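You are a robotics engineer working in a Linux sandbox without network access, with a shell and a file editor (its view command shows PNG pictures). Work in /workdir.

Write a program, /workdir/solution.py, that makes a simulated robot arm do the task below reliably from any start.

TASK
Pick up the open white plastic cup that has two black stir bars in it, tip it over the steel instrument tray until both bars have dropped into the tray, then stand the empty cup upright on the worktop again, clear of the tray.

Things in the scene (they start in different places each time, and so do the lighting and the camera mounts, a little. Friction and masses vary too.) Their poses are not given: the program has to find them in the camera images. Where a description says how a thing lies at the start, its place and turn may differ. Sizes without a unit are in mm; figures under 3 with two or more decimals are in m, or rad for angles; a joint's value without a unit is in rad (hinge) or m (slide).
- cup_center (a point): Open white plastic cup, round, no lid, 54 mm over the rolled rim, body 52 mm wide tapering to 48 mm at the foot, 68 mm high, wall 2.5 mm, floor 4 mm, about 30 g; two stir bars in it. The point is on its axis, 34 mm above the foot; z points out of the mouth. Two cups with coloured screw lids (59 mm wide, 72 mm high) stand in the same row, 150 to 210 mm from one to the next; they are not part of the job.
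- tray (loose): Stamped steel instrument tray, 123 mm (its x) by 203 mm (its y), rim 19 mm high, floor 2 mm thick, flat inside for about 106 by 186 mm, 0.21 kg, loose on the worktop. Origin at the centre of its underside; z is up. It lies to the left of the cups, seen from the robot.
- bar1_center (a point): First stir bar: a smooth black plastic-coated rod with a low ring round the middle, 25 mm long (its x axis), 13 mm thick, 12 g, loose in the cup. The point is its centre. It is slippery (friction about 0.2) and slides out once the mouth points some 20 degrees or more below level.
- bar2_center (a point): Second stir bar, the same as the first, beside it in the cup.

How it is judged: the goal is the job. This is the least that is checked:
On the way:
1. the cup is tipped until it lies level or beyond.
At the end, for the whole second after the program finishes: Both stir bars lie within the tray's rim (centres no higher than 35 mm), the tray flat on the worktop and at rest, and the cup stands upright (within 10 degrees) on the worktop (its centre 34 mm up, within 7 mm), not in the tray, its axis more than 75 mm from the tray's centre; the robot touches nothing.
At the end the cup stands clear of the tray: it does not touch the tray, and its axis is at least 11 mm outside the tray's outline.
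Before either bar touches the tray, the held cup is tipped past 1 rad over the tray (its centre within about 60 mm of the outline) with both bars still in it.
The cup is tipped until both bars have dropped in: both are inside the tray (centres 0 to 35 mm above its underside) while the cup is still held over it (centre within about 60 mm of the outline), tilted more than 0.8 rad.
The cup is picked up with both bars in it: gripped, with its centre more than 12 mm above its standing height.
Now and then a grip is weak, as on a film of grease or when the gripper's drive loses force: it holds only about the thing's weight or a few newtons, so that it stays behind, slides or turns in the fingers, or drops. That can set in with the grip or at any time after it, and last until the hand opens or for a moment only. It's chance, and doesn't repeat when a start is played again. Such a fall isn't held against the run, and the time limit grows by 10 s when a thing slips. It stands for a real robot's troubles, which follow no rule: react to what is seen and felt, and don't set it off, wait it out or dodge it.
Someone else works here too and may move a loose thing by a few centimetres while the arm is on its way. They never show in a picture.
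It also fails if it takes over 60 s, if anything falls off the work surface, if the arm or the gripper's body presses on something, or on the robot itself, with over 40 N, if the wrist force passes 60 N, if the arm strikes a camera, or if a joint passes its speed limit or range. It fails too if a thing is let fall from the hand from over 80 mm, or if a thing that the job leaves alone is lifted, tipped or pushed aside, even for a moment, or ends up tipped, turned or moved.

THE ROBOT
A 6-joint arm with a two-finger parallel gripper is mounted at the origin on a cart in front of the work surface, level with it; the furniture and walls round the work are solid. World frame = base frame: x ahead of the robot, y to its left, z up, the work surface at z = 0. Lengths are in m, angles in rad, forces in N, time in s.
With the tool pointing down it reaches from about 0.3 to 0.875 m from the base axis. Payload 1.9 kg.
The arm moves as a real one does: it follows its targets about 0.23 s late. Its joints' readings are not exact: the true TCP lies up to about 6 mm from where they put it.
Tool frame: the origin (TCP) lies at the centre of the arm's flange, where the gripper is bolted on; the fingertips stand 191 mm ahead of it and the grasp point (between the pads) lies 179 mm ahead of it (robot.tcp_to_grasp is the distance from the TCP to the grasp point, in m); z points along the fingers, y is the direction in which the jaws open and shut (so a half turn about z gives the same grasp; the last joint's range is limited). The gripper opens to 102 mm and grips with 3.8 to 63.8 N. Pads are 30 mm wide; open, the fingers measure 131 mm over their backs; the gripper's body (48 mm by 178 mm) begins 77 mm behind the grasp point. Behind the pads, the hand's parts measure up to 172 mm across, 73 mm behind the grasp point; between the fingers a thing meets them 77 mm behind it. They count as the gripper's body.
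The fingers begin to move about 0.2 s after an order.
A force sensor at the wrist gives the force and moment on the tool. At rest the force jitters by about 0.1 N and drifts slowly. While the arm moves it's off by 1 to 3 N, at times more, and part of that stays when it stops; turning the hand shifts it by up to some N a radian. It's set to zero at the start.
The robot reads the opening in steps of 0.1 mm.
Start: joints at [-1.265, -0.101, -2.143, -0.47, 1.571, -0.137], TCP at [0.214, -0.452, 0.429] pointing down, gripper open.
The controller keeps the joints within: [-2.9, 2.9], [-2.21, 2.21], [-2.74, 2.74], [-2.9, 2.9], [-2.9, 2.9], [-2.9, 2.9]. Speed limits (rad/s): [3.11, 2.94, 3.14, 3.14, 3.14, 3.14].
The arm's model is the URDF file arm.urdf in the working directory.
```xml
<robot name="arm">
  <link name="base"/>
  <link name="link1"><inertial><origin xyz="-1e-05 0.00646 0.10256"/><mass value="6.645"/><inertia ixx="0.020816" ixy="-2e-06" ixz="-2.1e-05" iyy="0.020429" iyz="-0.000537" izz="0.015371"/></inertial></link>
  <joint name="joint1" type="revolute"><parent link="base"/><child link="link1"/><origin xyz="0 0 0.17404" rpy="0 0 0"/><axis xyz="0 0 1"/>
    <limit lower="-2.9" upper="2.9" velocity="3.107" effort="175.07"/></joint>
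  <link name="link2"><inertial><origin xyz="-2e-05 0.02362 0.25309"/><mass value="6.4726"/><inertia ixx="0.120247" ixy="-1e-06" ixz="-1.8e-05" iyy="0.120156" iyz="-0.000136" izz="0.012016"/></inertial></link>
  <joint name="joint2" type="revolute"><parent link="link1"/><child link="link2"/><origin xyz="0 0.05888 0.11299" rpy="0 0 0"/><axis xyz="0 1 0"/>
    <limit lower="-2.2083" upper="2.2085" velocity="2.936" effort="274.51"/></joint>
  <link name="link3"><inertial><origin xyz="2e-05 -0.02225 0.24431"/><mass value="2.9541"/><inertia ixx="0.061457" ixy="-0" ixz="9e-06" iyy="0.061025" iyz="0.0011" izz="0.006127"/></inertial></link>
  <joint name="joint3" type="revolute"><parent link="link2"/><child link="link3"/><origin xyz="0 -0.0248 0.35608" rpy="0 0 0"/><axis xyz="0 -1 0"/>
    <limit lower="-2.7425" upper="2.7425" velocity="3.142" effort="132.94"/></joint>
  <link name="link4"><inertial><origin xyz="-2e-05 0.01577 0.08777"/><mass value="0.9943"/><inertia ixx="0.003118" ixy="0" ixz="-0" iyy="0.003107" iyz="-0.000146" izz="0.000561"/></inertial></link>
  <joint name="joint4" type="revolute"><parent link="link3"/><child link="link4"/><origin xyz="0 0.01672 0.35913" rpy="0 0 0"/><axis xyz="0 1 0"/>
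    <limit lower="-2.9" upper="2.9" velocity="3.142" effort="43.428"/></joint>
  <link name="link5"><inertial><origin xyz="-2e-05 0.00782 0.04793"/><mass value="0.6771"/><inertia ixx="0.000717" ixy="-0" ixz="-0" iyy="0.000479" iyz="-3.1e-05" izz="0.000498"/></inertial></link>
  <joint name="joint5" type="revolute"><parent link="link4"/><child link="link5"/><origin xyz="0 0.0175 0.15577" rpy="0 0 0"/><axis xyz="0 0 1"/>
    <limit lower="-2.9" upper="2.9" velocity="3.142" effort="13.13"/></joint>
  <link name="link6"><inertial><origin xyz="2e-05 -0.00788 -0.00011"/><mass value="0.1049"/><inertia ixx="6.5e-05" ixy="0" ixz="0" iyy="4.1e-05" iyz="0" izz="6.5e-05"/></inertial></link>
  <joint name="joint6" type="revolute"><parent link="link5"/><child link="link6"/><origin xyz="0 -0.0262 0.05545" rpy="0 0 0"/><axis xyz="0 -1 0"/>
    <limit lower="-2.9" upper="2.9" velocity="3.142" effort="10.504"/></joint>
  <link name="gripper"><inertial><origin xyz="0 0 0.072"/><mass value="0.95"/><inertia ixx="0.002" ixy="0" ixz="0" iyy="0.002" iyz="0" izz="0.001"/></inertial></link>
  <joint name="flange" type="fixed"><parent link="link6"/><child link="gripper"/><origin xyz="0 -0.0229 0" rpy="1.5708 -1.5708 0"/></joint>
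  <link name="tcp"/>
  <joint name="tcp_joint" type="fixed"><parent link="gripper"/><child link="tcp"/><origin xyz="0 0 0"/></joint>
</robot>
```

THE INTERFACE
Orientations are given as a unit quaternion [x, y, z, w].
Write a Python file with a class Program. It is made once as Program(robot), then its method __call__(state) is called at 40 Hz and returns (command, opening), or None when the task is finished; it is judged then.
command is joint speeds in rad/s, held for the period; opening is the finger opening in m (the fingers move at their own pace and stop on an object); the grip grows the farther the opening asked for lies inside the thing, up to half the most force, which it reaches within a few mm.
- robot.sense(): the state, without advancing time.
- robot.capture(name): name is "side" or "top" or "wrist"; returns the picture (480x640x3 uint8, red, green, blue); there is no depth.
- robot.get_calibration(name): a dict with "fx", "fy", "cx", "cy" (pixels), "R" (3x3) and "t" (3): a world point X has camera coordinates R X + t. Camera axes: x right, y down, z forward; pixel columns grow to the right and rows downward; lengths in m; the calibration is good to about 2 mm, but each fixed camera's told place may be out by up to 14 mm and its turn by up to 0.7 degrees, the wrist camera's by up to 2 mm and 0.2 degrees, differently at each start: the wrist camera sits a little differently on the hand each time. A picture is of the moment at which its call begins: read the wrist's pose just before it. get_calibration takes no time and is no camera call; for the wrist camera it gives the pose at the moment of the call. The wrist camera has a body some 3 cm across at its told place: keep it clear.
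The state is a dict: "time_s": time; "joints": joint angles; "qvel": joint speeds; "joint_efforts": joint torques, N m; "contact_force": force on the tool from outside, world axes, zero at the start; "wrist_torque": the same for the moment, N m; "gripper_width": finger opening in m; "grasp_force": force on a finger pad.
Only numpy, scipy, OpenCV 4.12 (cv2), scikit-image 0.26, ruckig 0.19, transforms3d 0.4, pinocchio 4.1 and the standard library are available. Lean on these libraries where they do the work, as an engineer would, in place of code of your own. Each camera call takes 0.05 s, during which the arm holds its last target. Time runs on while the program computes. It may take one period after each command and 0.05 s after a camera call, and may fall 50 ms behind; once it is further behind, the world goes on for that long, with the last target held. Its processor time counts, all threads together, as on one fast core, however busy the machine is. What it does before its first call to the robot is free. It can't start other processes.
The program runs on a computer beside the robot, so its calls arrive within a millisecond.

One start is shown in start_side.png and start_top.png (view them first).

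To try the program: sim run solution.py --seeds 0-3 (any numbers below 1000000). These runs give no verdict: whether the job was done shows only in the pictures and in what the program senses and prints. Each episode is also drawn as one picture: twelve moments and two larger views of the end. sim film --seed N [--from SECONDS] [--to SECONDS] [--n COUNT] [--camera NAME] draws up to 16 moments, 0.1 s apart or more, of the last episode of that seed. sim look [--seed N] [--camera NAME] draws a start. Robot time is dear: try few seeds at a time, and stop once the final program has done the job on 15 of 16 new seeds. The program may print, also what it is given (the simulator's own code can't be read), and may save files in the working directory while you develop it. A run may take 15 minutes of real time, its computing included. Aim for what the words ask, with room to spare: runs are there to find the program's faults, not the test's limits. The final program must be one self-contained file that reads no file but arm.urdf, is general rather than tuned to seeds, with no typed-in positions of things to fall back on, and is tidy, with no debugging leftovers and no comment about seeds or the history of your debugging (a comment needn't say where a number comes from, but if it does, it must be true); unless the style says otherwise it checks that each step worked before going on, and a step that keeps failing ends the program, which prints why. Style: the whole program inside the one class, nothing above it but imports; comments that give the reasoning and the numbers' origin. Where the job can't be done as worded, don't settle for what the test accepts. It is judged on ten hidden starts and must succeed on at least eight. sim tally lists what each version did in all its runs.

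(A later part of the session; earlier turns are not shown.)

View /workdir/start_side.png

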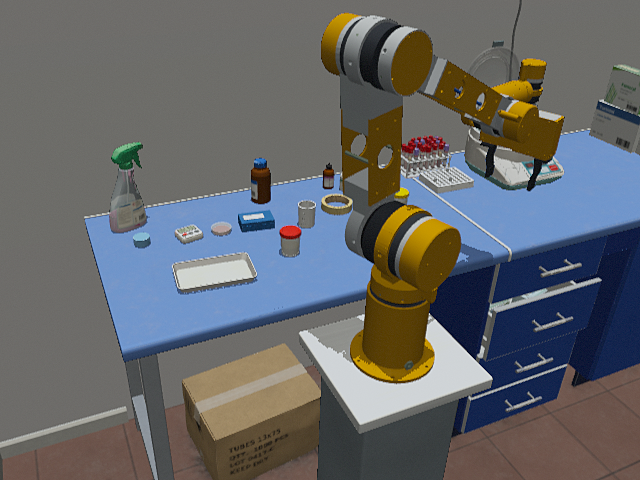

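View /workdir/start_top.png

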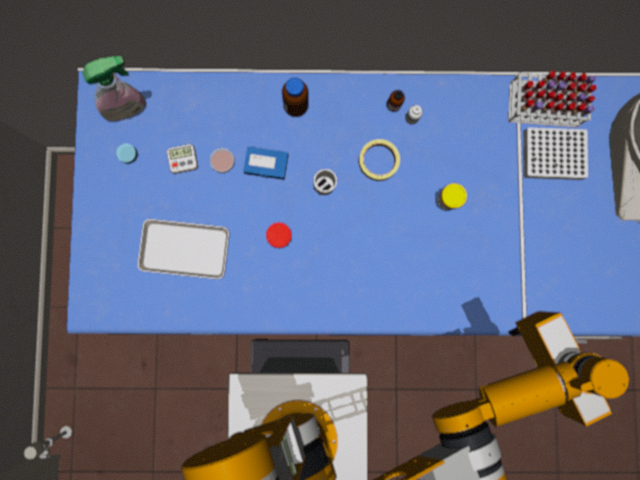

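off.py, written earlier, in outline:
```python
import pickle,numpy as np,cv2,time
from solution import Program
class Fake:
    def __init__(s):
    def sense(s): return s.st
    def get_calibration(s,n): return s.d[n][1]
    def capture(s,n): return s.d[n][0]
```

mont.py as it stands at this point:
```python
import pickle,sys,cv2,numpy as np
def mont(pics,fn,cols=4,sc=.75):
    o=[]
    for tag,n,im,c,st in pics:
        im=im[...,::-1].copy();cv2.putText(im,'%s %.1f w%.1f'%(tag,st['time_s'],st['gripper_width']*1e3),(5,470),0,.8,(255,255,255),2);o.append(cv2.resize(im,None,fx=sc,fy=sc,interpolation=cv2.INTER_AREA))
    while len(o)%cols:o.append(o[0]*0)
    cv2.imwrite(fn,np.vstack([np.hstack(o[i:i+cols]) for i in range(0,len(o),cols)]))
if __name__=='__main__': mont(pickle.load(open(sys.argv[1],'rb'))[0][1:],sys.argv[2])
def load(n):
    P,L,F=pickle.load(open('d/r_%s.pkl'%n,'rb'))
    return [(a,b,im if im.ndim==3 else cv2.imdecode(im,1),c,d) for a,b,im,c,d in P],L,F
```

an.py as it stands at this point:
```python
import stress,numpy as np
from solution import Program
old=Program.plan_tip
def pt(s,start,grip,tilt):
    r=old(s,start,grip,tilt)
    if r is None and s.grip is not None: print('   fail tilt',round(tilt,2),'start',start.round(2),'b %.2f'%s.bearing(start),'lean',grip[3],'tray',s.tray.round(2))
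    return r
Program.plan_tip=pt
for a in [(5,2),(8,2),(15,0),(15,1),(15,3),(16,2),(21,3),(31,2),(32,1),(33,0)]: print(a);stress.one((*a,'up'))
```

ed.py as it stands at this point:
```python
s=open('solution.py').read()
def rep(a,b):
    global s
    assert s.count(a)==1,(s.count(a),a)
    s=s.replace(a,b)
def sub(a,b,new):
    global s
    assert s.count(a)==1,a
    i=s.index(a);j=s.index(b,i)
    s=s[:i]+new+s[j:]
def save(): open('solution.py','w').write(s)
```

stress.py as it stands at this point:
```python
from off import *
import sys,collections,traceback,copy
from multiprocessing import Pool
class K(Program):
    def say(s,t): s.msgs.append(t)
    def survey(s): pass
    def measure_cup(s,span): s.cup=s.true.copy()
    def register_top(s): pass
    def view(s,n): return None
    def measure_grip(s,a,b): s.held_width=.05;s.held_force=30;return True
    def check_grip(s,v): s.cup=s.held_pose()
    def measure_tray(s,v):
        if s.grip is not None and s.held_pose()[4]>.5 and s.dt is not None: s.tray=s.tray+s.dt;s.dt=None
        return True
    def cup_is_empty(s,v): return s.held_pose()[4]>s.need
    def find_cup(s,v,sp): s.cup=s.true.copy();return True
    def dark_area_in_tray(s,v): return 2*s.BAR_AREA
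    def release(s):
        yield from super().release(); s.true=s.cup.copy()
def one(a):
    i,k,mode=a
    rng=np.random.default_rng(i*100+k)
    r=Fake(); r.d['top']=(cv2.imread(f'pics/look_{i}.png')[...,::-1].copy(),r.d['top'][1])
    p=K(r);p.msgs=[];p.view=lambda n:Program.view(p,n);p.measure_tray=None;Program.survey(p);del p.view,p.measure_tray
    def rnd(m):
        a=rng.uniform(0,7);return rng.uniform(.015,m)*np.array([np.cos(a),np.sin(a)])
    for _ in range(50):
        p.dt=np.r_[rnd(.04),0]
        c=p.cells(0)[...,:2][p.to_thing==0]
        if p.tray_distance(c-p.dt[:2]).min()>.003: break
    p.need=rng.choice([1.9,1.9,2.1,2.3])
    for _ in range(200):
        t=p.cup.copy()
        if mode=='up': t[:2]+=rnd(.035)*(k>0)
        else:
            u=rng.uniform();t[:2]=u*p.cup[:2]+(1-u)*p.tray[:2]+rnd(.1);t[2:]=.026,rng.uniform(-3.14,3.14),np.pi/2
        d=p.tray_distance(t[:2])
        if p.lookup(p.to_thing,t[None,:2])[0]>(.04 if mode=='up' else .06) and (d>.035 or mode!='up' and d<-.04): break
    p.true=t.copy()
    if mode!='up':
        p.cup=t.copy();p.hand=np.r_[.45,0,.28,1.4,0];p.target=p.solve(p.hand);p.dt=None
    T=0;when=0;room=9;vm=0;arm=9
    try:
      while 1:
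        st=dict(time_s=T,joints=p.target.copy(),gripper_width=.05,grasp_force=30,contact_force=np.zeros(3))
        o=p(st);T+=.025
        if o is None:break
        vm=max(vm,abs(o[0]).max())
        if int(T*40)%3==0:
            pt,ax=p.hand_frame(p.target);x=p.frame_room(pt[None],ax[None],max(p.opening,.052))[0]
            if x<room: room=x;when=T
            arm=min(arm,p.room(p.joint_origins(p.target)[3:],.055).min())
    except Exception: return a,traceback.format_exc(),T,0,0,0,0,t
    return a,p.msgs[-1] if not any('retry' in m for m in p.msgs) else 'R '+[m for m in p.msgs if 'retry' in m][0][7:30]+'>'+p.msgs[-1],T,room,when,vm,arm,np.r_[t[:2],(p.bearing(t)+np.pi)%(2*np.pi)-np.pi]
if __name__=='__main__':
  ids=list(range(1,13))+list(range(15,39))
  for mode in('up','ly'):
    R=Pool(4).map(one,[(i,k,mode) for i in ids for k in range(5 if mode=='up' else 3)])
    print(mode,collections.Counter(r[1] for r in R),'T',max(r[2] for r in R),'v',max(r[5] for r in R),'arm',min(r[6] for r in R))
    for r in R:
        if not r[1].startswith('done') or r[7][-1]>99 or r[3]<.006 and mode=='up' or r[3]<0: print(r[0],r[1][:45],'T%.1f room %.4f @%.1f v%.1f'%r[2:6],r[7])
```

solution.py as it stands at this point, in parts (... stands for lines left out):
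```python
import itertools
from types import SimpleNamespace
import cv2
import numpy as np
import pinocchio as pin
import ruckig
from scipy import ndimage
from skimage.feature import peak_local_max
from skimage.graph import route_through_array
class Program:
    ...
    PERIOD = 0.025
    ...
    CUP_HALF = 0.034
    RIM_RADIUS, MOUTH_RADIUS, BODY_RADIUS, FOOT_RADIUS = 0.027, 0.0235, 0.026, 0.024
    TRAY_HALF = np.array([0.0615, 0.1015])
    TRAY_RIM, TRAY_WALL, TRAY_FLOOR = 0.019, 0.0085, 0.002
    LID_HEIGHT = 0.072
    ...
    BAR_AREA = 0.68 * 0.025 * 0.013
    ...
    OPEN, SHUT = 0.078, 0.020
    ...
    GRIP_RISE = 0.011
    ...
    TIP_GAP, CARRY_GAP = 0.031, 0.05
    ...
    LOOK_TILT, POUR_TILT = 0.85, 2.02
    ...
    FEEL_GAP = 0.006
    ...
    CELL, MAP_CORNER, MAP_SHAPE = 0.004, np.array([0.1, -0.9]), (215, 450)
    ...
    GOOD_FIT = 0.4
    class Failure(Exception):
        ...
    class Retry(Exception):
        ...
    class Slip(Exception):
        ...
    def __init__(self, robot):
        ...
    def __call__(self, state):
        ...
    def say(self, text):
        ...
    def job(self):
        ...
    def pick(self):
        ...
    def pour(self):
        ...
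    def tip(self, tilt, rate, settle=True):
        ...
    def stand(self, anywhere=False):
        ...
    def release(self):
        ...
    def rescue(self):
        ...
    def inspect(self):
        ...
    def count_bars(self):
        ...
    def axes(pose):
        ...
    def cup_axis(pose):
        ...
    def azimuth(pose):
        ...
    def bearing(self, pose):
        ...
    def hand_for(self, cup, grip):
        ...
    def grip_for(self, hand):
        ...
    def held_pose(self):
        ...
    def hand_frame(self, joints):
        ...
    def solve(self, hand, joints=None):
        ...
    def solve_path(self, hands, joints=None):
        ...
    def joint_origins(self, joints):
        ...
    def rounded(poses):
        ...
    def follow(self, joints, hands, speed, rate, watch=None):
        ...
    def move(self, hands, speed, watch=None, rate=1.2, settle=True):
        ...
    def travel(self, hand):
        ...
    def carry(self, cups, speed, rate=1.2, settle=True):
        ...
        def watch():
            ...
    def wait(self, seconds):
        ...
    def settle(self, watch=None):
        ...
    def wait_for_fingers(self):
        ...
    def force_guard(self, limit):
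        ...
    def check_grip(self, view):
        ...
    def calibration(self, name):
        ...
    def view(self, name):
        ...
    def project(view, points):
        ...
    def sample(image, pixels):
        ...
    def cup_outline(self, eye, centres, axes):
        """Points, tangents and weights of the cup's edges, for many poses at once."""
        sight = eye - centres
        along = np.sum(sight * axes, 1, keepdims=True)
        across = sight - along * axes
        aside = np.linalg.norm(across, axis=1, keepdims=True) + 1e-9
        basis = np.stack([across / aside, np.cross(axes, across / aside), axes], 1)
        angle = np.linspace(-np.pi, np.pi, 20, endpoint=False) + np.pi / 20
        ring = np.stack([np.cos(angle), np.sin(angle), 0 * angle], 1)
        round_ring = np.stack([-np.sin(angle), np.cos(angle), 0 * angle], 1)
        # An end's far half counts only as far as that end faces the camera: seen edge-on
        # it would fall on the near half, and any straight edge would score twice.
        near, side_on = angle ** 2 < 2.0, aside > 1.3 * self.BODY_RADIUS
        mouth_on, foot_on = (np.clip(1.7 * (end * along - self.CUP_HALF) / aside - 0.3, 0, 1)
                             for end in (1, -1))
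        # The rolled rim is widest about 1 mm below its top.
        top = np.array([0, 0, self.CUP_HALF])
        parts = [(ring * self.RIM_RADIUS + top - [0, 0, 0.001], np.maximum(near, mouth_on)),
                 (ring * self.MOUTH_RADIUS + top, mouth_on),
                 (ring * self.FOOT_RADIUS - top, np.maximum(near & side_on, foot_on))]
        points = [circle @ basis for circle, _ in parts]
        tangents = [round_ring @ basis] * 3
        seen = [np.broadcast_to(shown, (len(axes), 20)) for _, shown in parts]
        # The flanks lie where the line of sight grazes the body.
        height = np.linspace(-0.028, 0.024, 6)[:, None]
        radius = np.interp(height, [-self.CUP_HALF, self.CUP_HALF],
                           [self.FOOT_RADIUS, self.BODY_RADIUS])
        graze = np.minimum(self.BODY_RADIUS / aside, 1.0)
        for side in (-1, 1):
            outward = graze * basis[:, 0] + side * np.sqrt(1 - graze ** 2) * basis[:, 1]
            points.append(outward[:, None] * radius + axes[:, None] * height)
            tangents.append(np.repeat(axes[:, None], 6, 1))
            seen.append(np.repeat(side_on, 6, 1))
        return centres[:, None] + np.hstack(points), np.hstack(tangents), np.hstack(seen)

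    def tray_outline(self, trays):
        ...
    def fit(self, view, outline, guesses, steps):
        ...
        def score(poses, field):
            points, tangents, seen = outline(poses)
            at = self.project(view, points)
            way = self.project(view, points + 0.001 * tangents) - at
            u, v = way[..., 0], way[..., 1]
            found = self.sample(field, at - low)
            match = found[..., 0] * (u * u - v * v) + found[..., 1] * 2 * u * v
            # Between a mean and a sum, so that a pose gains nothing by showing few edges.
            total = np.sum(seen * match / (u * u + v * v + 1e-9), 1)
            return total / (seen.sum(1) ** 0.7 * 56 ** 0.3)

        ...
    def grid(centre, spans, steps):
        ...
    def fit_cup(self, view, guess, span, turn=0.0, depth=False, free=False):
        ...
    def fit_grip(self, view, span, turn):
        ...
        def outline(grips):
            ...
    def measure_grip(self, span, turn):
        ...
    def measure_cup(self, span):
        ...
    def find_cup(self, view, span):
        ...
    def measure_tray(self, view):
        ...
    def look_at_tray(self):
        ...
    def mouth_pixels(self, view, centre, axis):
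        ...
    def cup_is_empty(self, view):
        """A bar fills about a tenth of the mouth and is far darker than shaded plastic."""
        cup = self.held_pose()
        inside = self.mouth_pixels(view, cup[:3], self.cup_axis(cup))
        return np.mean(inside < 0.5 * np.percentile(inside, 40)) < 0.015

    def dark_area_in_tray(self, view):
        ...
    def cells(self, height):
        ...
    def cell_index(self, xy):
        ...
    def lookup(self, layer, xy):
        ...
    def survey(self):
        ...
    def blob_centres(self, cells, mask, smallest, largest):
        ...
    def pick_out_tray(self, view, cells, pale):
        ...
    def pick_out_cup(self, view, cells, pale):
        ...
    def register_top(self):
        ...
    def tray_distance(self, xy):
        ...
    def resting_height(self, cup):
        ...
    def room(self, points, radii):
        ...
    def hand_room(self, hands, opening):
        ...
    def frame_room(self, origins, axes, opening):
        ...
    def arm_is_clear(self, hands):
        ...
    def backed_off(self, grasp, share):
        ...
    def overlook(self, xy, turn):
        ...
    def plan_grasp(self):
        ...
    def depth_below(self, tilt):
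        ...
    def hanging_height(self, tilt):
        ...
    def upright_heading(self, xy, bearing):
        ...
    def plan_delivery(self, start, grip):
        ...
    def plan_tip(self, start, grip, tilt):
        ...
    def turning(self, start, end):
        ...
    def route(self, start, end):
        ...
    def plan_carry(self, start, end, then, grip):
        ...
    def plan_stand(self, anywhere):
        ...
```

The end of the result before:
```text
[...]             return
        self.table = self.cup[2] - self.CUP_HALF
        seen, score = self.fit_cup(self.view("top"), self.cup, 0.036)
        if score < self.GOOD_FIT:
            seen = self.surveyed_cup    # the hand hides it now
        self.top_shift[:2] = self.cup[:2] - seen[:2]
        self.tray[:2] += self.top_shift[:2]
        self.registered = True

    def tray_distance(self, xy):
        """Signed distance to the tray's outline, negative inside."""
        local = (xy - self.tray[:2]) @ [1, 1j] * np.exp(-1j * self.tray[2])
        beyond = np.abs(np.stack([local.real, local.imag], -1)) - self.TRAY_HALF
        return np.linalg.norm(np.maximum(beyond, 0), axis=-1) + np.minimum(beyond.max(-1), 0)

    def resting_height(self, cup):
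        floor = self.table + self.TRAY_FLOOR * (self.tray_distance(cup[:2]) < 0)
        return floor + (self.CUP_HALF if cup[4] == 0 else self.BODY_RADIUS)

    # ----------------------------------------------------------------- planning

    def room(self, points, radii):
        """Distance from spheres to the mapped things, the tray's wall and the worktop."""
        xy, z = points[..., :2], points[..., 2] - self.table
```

```bash
cd /workdir; for s in $(seq 200 223); do sim look --seed $s --camera top >/dev/null; done; cat > an.py <<'E'
from off import *
from mont import *
import glob
r=Fake()
for fn in sorted(glob.glob('d/r_*')):
    n=fn[4:8];P,L,F=load(n);p=Program(r);full=[];emp=[];hs={round(l[0]['time_s'],2):l[2] for l in L}
    rows=[]
    for f in F:
        if f[2]!='check_grip' or f[5]<.45: continue
        tag,cam,im,c,st=P[f[0]];r.d[cam]=(im,c);r.st=st;v=p.view(cam);pt,ax=p.hand_frame(st['joints']);g=f[4]
        a=np.sin(g[3])*ax[:,0]-np.cos(g[3])*ax[:,2];ins=p.mouth_pixels(v,pt+ax@g[:3],a)
        black=np.percentile(im[::4,::4].mean(2),1.5)
        rows.append((np.arccos(a[2]),np.mean(ins<.5*np.percentile(ins,40)),np.mean(ins<min(.7*np.median(ins),black+25)),black,np.percentile(ins,2)))
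    R=np.array(rows);k=R[:,0].argmax()
    if R[k,0]<1.9: continue
    a=R[:k][(R[:k,0]>.8)&(R[:k,0]<1.5)];b=R[k:]
    print(n,'bars in: old %.3f new %.3f'%tuple(a[:,1:3].min(0)),' empty: old %.3f new %.3f'%tuple(b[:,1:3].max(0)),'black %.0f-%.0f, empty p2-black %.0f'%(R[:,3].min(),R[:,3].max(),(b[:,4]-b[:,3]).min()))
class Q(Program):
    def mouth_pixels(s,*a):
        x=super().mouth_pixels(*a);d,l=np.percentile(x,[4,90]);s.m.append(round(s.sc*(1-d/l),2));return x
    def fit(s,*a):
        x=super().fit(*a);s.sc=x[1];return x
o=[]
for i in [i for i in range(1,63) if i not in(13,14)]:
    r=Fake();r.d['top']=(cv2.imread(f'pics/look_{i}.png')[...,::-1].copy(),r.d['top'][1]);p=Q(r);p.m=[];p.survey();m=sorted(p.m+[0])[::-1];o.append(m[:2])
o=np.array(o);print(o[:,0].min(),o[:,1].max(),(o[:,0]-o[:,1]).min());print(o[np.argsort(o[:,0]-o[:,1])[:5]])
E
python an.py; OMP_NUM_THREADS=1 python off.py | tail -24 | cut -c1-110
```

```text
00d6 bars in: old 0.091 new 0.090  empty: old 0.000 new 0.000 black 17-37, empty p2-black 48
04a0 bars in: old 0.147 new 0.149  empty: old 0.005 new 0.000 black 22-36, empty p2-black 34
0ad3 bars in: old 0.098 new 0.096  empty: old 0.000 new 0.000 black 19-38, empty p2-black 58
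0f7e bars in: old 0.000 new 0.000  empty: old 0.011 new 0.000 black 10-31, empty p2-black 52
30ea bars in: old 0.136 new 0.132  empty: old 0.067 new 0.001 black 10-27, empty p2-black 34
4042 bars in: old 0.084 new 0.083  empty: old 0.000 new 0.000 black 20-36, empty p2-black 54
4ac8 bars in: old 0.166 new 0.161  empty: old 0.028 new 0.000 black 15-37, empty p2-black 56
535b bars in: old 0.073 new 0.073  empty: old 0.003 new 0.000 black 23-40, empty p2-black 40
614a bars in: old 0.093 new 0.087  empty: old 0.000 new 0.000 black 18-27, empty p2-black 73
61fc bars in: old 0.092 new 0.093  empty: old 0.000 new 0.000 black 27-37, empty p2-black 72
6ac3 bars in: old 0.104 new 0.099  empty: old 0.020 new 0.000 black 12-35, empty p2-black 42
747e bars in: old 0.096 new 0.092  empty: old 0.000 new 0.000 black 16-32, empty p2-black 46
87ea bars in: old 0.025 new 0.092  empty: old 0.000 new 0.000 black 31-49, empty p2-black 39
8b3a bars in: old 0.069 new 0.067  empty: old 0.000 new 0.000 black 26-45, empty p2-black 61
8cd1 bars in: old 0.086 new 0.089  empty: old 0.000 new 0.000 black 27-41, empty p2-black 33
ad3f bars in: old 0.077 new 0.083  empty: old 0.000 new 0.000 black 29-44, empty p2-black 57
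bb25 bars in: old 0.085 new 0.083  empty: old 0.000 new 0.000 black 14-31, empty p2-black 56
ca7d bars in: old 0.076 new 0.071  empty: old 0.012 new 0.000 black 8-30, empty p2-black 51
d4c1 bars in: old 0.097 new 0.093  empty: old 0.010 new 0.001 black 15-37, empty p2-black 33
d762 bars in: old 0.092 new 0.086  empty: old 0.004 new 0.000 black 10-25, empty p2-black 45
ea99 bars in: old 0.098 new 0.092  empty: old 0.001 new 0.000 black 17-34, empty p2-black 65
f319 bars in: old 0.152 new 0.145  empty: old 0.044 new 0.000 black 13-36, empty p2-black 42
0.39 0.23 0.24000000000000002
[[0.39 0.15]
 [0.49 0.19]
 [0.47 0.16]
 [0.46 0.14]
 [0.49 0.16]]
39 FAIL AttributeError("'Program' object has no attribute 'plan_pour'")
40 FAIL AttributeError("'Program' object has no attribute 'plan_pour'")
41 FAIL AttributeError("'Program' object has no attribute 'plan_pour'")
42 FAIL AttributeError("'Program' object has no attribute 'plan_pour'")
43 FAIL AttributeError("'Program' object has no attribute 'plan_pour'")
44 FAIL AttributeError("'Program' object has no attribute 'plan_pour'")
45 FAIL AttributeError("'Program' object has no attribute 'plan_pour'")
46 FAIL AttributeError("'Program' object has no attribute 'plan_pour'")
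47 FAIL AttributeError("'Program' object has no attribute 'plan_pour'")
48 FAIL AttributeError("'Program' object has no attribute 'plan_pour'")
49 FAIL AttributeError("'Program' object has no attribute 'plan_pour'")
50 FAIL AttributeError("'Program' object has no attribute 'plan_pour'")
51 FAIL AttributeError("'Program' object has no attribute 'plan_pour'")
52 FAIL AttributeError("'Program' object has no attribute 'plan_pour'")
53 FAIL AttributeError("'Program' object has no attribute 'plan_pour'")
54 FAIL AttributeError("'Program' object has no attribute 'plan_pour'")
55 FAIL AttributeError("'Program' object has no attribute 'plan_pour'")
56 FAIL AttributeError("'Program' object has no attribute 'plan_pour'")
57 FAIL AttributeError("'Program' object has no attribute 'plan_pour'")
58 FAIL AttributeError("'Program' object has no attribute 'plan_pour'")
59 FAIL AttributeError("'Program' object has no attribute 'plan_pour'")
60 FAIL AttributeError("'Program' object has no attribute 'plan_pour'")
61 FAIL AttributeError("'Program' object has no attribute 'plan_pour'")
62 FAIL AttributeError("'Program' object has no attribute 'plan_pour'")
```

```bash
cd /workdir; python - <<'E'
from ed import *
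rep('''        """A bar fills about a tenth of the mouth and is far darker than shaded plastic."""
''','''        """A bar fills about a twentieth of the mouth, and is as black as the fingers,
        which are the darkest part of the picture. Shaded plastic is well lighter."""
''')
rep('''        return np.mean(inside < 0.5 * np.percentile(inside, 40)) < 0.015
''','''        black = np.percentile(view.image[::4, ::4].mean(2), 1.5)
        return np.mean(inside < min(0.7 * np.median(inside), black + 25)) < 0.015
''')
rep("# The rolled rim is widest about 1 mm below its top.","# The rolled rim is taken to be widest 1 mm below its top.")
rep("# Between a mean and a sum, so that a pose gains nothing by showing few edges.\n            total = np.sum(seen * match / (u * u + v * v + 1e-9), 1)\n",
    "total = np.sum(seen * match / (u * u + v * v + 1e-9), 1)\n            # The mean over the usual 56 points, less for a pose that shows fewer edges.\n")
save()
E
sed -i 's/ids=list(range(1,13))+list(range(15,39))/ids=list(range(39,63))/; s/p.need=rng.choice.*/p.need=1.9/' stress.py;  OMP_NUM_THREADS=1 python stress.py; sim run solution.py --seeds 1000-1007
```

```text
up Counter({'done: both bars are in the tray and the cup stands clear of it': 120}) T 23.624999999999726 v 1.6999841615828437 arm 0.008527450433787657
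(45, 1, 'up') done: both bars are in the tray and the cup s T20.0 room 0.0029 @3.7 v1.7 [ 0.5474  0.0895 -0.1621]
ly Counter({'done: both bars are in the tray and the cup stands clear of it': 61, 'stopped: there is no room to grip the cup and pour from it': 6, "stopped: a move leaves the arm's range": 3, 'stopped: there is no free spot for the cup': 2}) T 39.22499999999884 v 1.6999855551251208 arm -0.005961079537021706
(39, 0, 'ly') stopped: there is no room to grip the cup and T0.0 room 9.0000 @0.0 v0.0 [0.3937 0.0154 3.0109]
(39, 1, 'ly') stopped: a move leaves the arm's range T2.3 room 0.0486 @2.3 v1.7 [ 0.4189  0.05   -2.1819]
(39, 2, 'ly') stopped: there is no free spot for the cup T6.7 room 0.0181 @6.2 v1.7 [ 0.3601 -0.0915 -1.502 ]
(41, 0, 'ly') stopped: there is no room to grip the cup and T0.0 room 9.0000 @0.0 v0.0 [0.4206 0.0134 2.581 ]
(44, 2, 'ly') stopped: a move leaves the arm's range T17.2 room 0.0138 @12.8 v1.7 [ 0.5425 -0.0252 -0.4677]
(46, 0, 'ly') stopped: there is no room to grip the cup and T0.0 room 9.0000 @0.0 v0.0 [ 0.4202 -0.0759  2.9612]
(47, 1, 'ly') stopped: there is no room to grip the cup and T0.0 room 9.0000 @0.0 v0.0 [0.4169 0.1053 2.9073]
(49, 0, 'ly') stopped: there is no room to grip the cup and T0.0 room 9.0000 @0.0 v0.0 [ 0.4004 -0.1247 -3.1214]
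(51, 1, 'ly') stopped: there is no room to grip the cup and T0.0 room 9.0000 @0.0 v0.0 [ 0.3912 -0.1852 -2.8202]
(55, 2, 'ly') stopped: a move leaves the arm's range T17.0 room 0.0138 @12.6 v1.7 [ 0.4531  0.0317 -1.9015]
(62, 2, 'ly') stopped: there is no free spot for the cup T5.7 room 0.0195 @5.2 v1.6 [0.3656 0.035  1.2137]
seed 1000: ran (27.47 s, 0.2 s of it while the program computed)
  peaks (forces smoothed over 0.04 s; joint_speed as a share of its limit): {'wrist_N': 11.17, 'joint_speed': 0.54}; upsets: ['tray was moved 30 mm at 7.2 s']
  printed:
      5.5 s  cup gripped
     14.4 s  cup emptied
     26.0 s  done: both bars are in the tray and the cup stands clear of it
seed 1001: ran (26.62 s, 0.28 s of it while the program computed)
  peaks (forces smoothed over 0.04 s; joint_speed as a share of its limit): {'wrist_N': 34.88, 'joint_speed': 0.54}; upsets: ['tray was moved 31 mm at 8.5 s']
  printed:
      5.5 s  cup gripped
     14.6 s  cup emptied
     25.2 s  done: both bars are in the tray and the cup stands clear of it
seed 1002: ran (28.59 s, 0.24 s of it while the program computed)
  peaks (forces smoothed over 0.04 s; joint_speed as a share of its limit): {'wrist_N': 6.36, 'joint_speed': 0.54}
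  printed:
      5.5 s  cup gripped
     15.7 s  cup emptied
     27.1 s  done: both bars are in the tray and the cup stands clear of it
seed 1003: ran (25.21 s, 0.18 s of it while the program computed)
  peaks (forces smoothed over 0.04 s; joint_speed as a share of its limit): {'wrist_N': 16.88, 'joint_speed': 0.54}; upsets: ['tray was moved 34 mm at 6.6 s']
  printed:
      5.5 s  cup gripped
     13.2 s  cup emptied
     23.8 s  done: both bars are in the tray and the cup stands clear of it
seed 1004: ran (25.98 s, 0.38 s of it while the program computed)
  peaks (forces smoothed over 0.04 s; joint_speed as a share of its limit): {'wrist_N': 14.29, 'joint_speed': 0.54}; upsets: ['tray was moved 32 mm at 7.4 s']
  printed:
      5.6 s  cup gripped
     13.8 s  cup emptied
     24.5 s  done: both bars are in the tray and the cup stands clear of it
seed 1005: ran (26.69 s, 0.22 s of it while the program computed)
  peaks (forces smoothed over 0.04 s; joint_speed as a share of its limit): {'wrist_N': 9.9, 'joint_speed': 0.54}
  printed:
      5.5 s  cup gripped
     14.7 s  cup emptied
     25.2 s  done: both bars are in the tray and the cup stands clear of it
seed 1006: ran (48.58 s, 0.63 s of it while the program computed)
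  peaks (forces smoothed over 0.04 s; joint_speed as a share of its limit): {'wrist_N': 10.7, 'joint_speed': 0.54}; upsets: ['tray was moved 27 mm at 15.3 s']
  printed:
      5.8 s  cup gripped
      5.9 s  slip: the grip has lost its force
     13.9 s  cup gripped
     18.7 s  slip: the grip has lost its force
     29.7 s  cup gripped
     36.5 s  cup emptied
     47.1 s  done: both bars are in the tray and the cup stands clear of it
seed 1007: ran (34.73 s, 0.35 s of it while the program computed)
  peaks (forces smoothed over 0.04 s; joint_speed as a share of its limit): {'wrist_N': 7.29, 'joint_speed': 0.54}; upsets: ['tray was moved 19 mm at 15.6 s']
  printed:
      5.5 s  cup gripped
      5.7 s  slip: the grip has lost its force
     13.8 s  cup gripped
     22.5 s  cup emptied
     33.3 s  done: both bars are in the tray and the cup stands clear of it
seed 1000 drawn, picture: /workdir/pics/film_40_1000.png
seed 1001 drawn, picture: /workdir/pics/film_40_1001.png
seed 1002 drawn, picture: /workdir/pics/film_40_1002.png
seed 1003 drawn, picture: /workdir/pics/film_40_1003.png
seed 1004 drawn, picture: /workdir/pics/film_40_1004.png
seed 1005 drawn, picture: /workdir/pics/film_40_1005.png
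seed 1006 drawn, picture: /workdir/pics/film_40_1006.png
seed 1007 drawn, picture: /workdir/pics/film_40_1007.png
8 run
```

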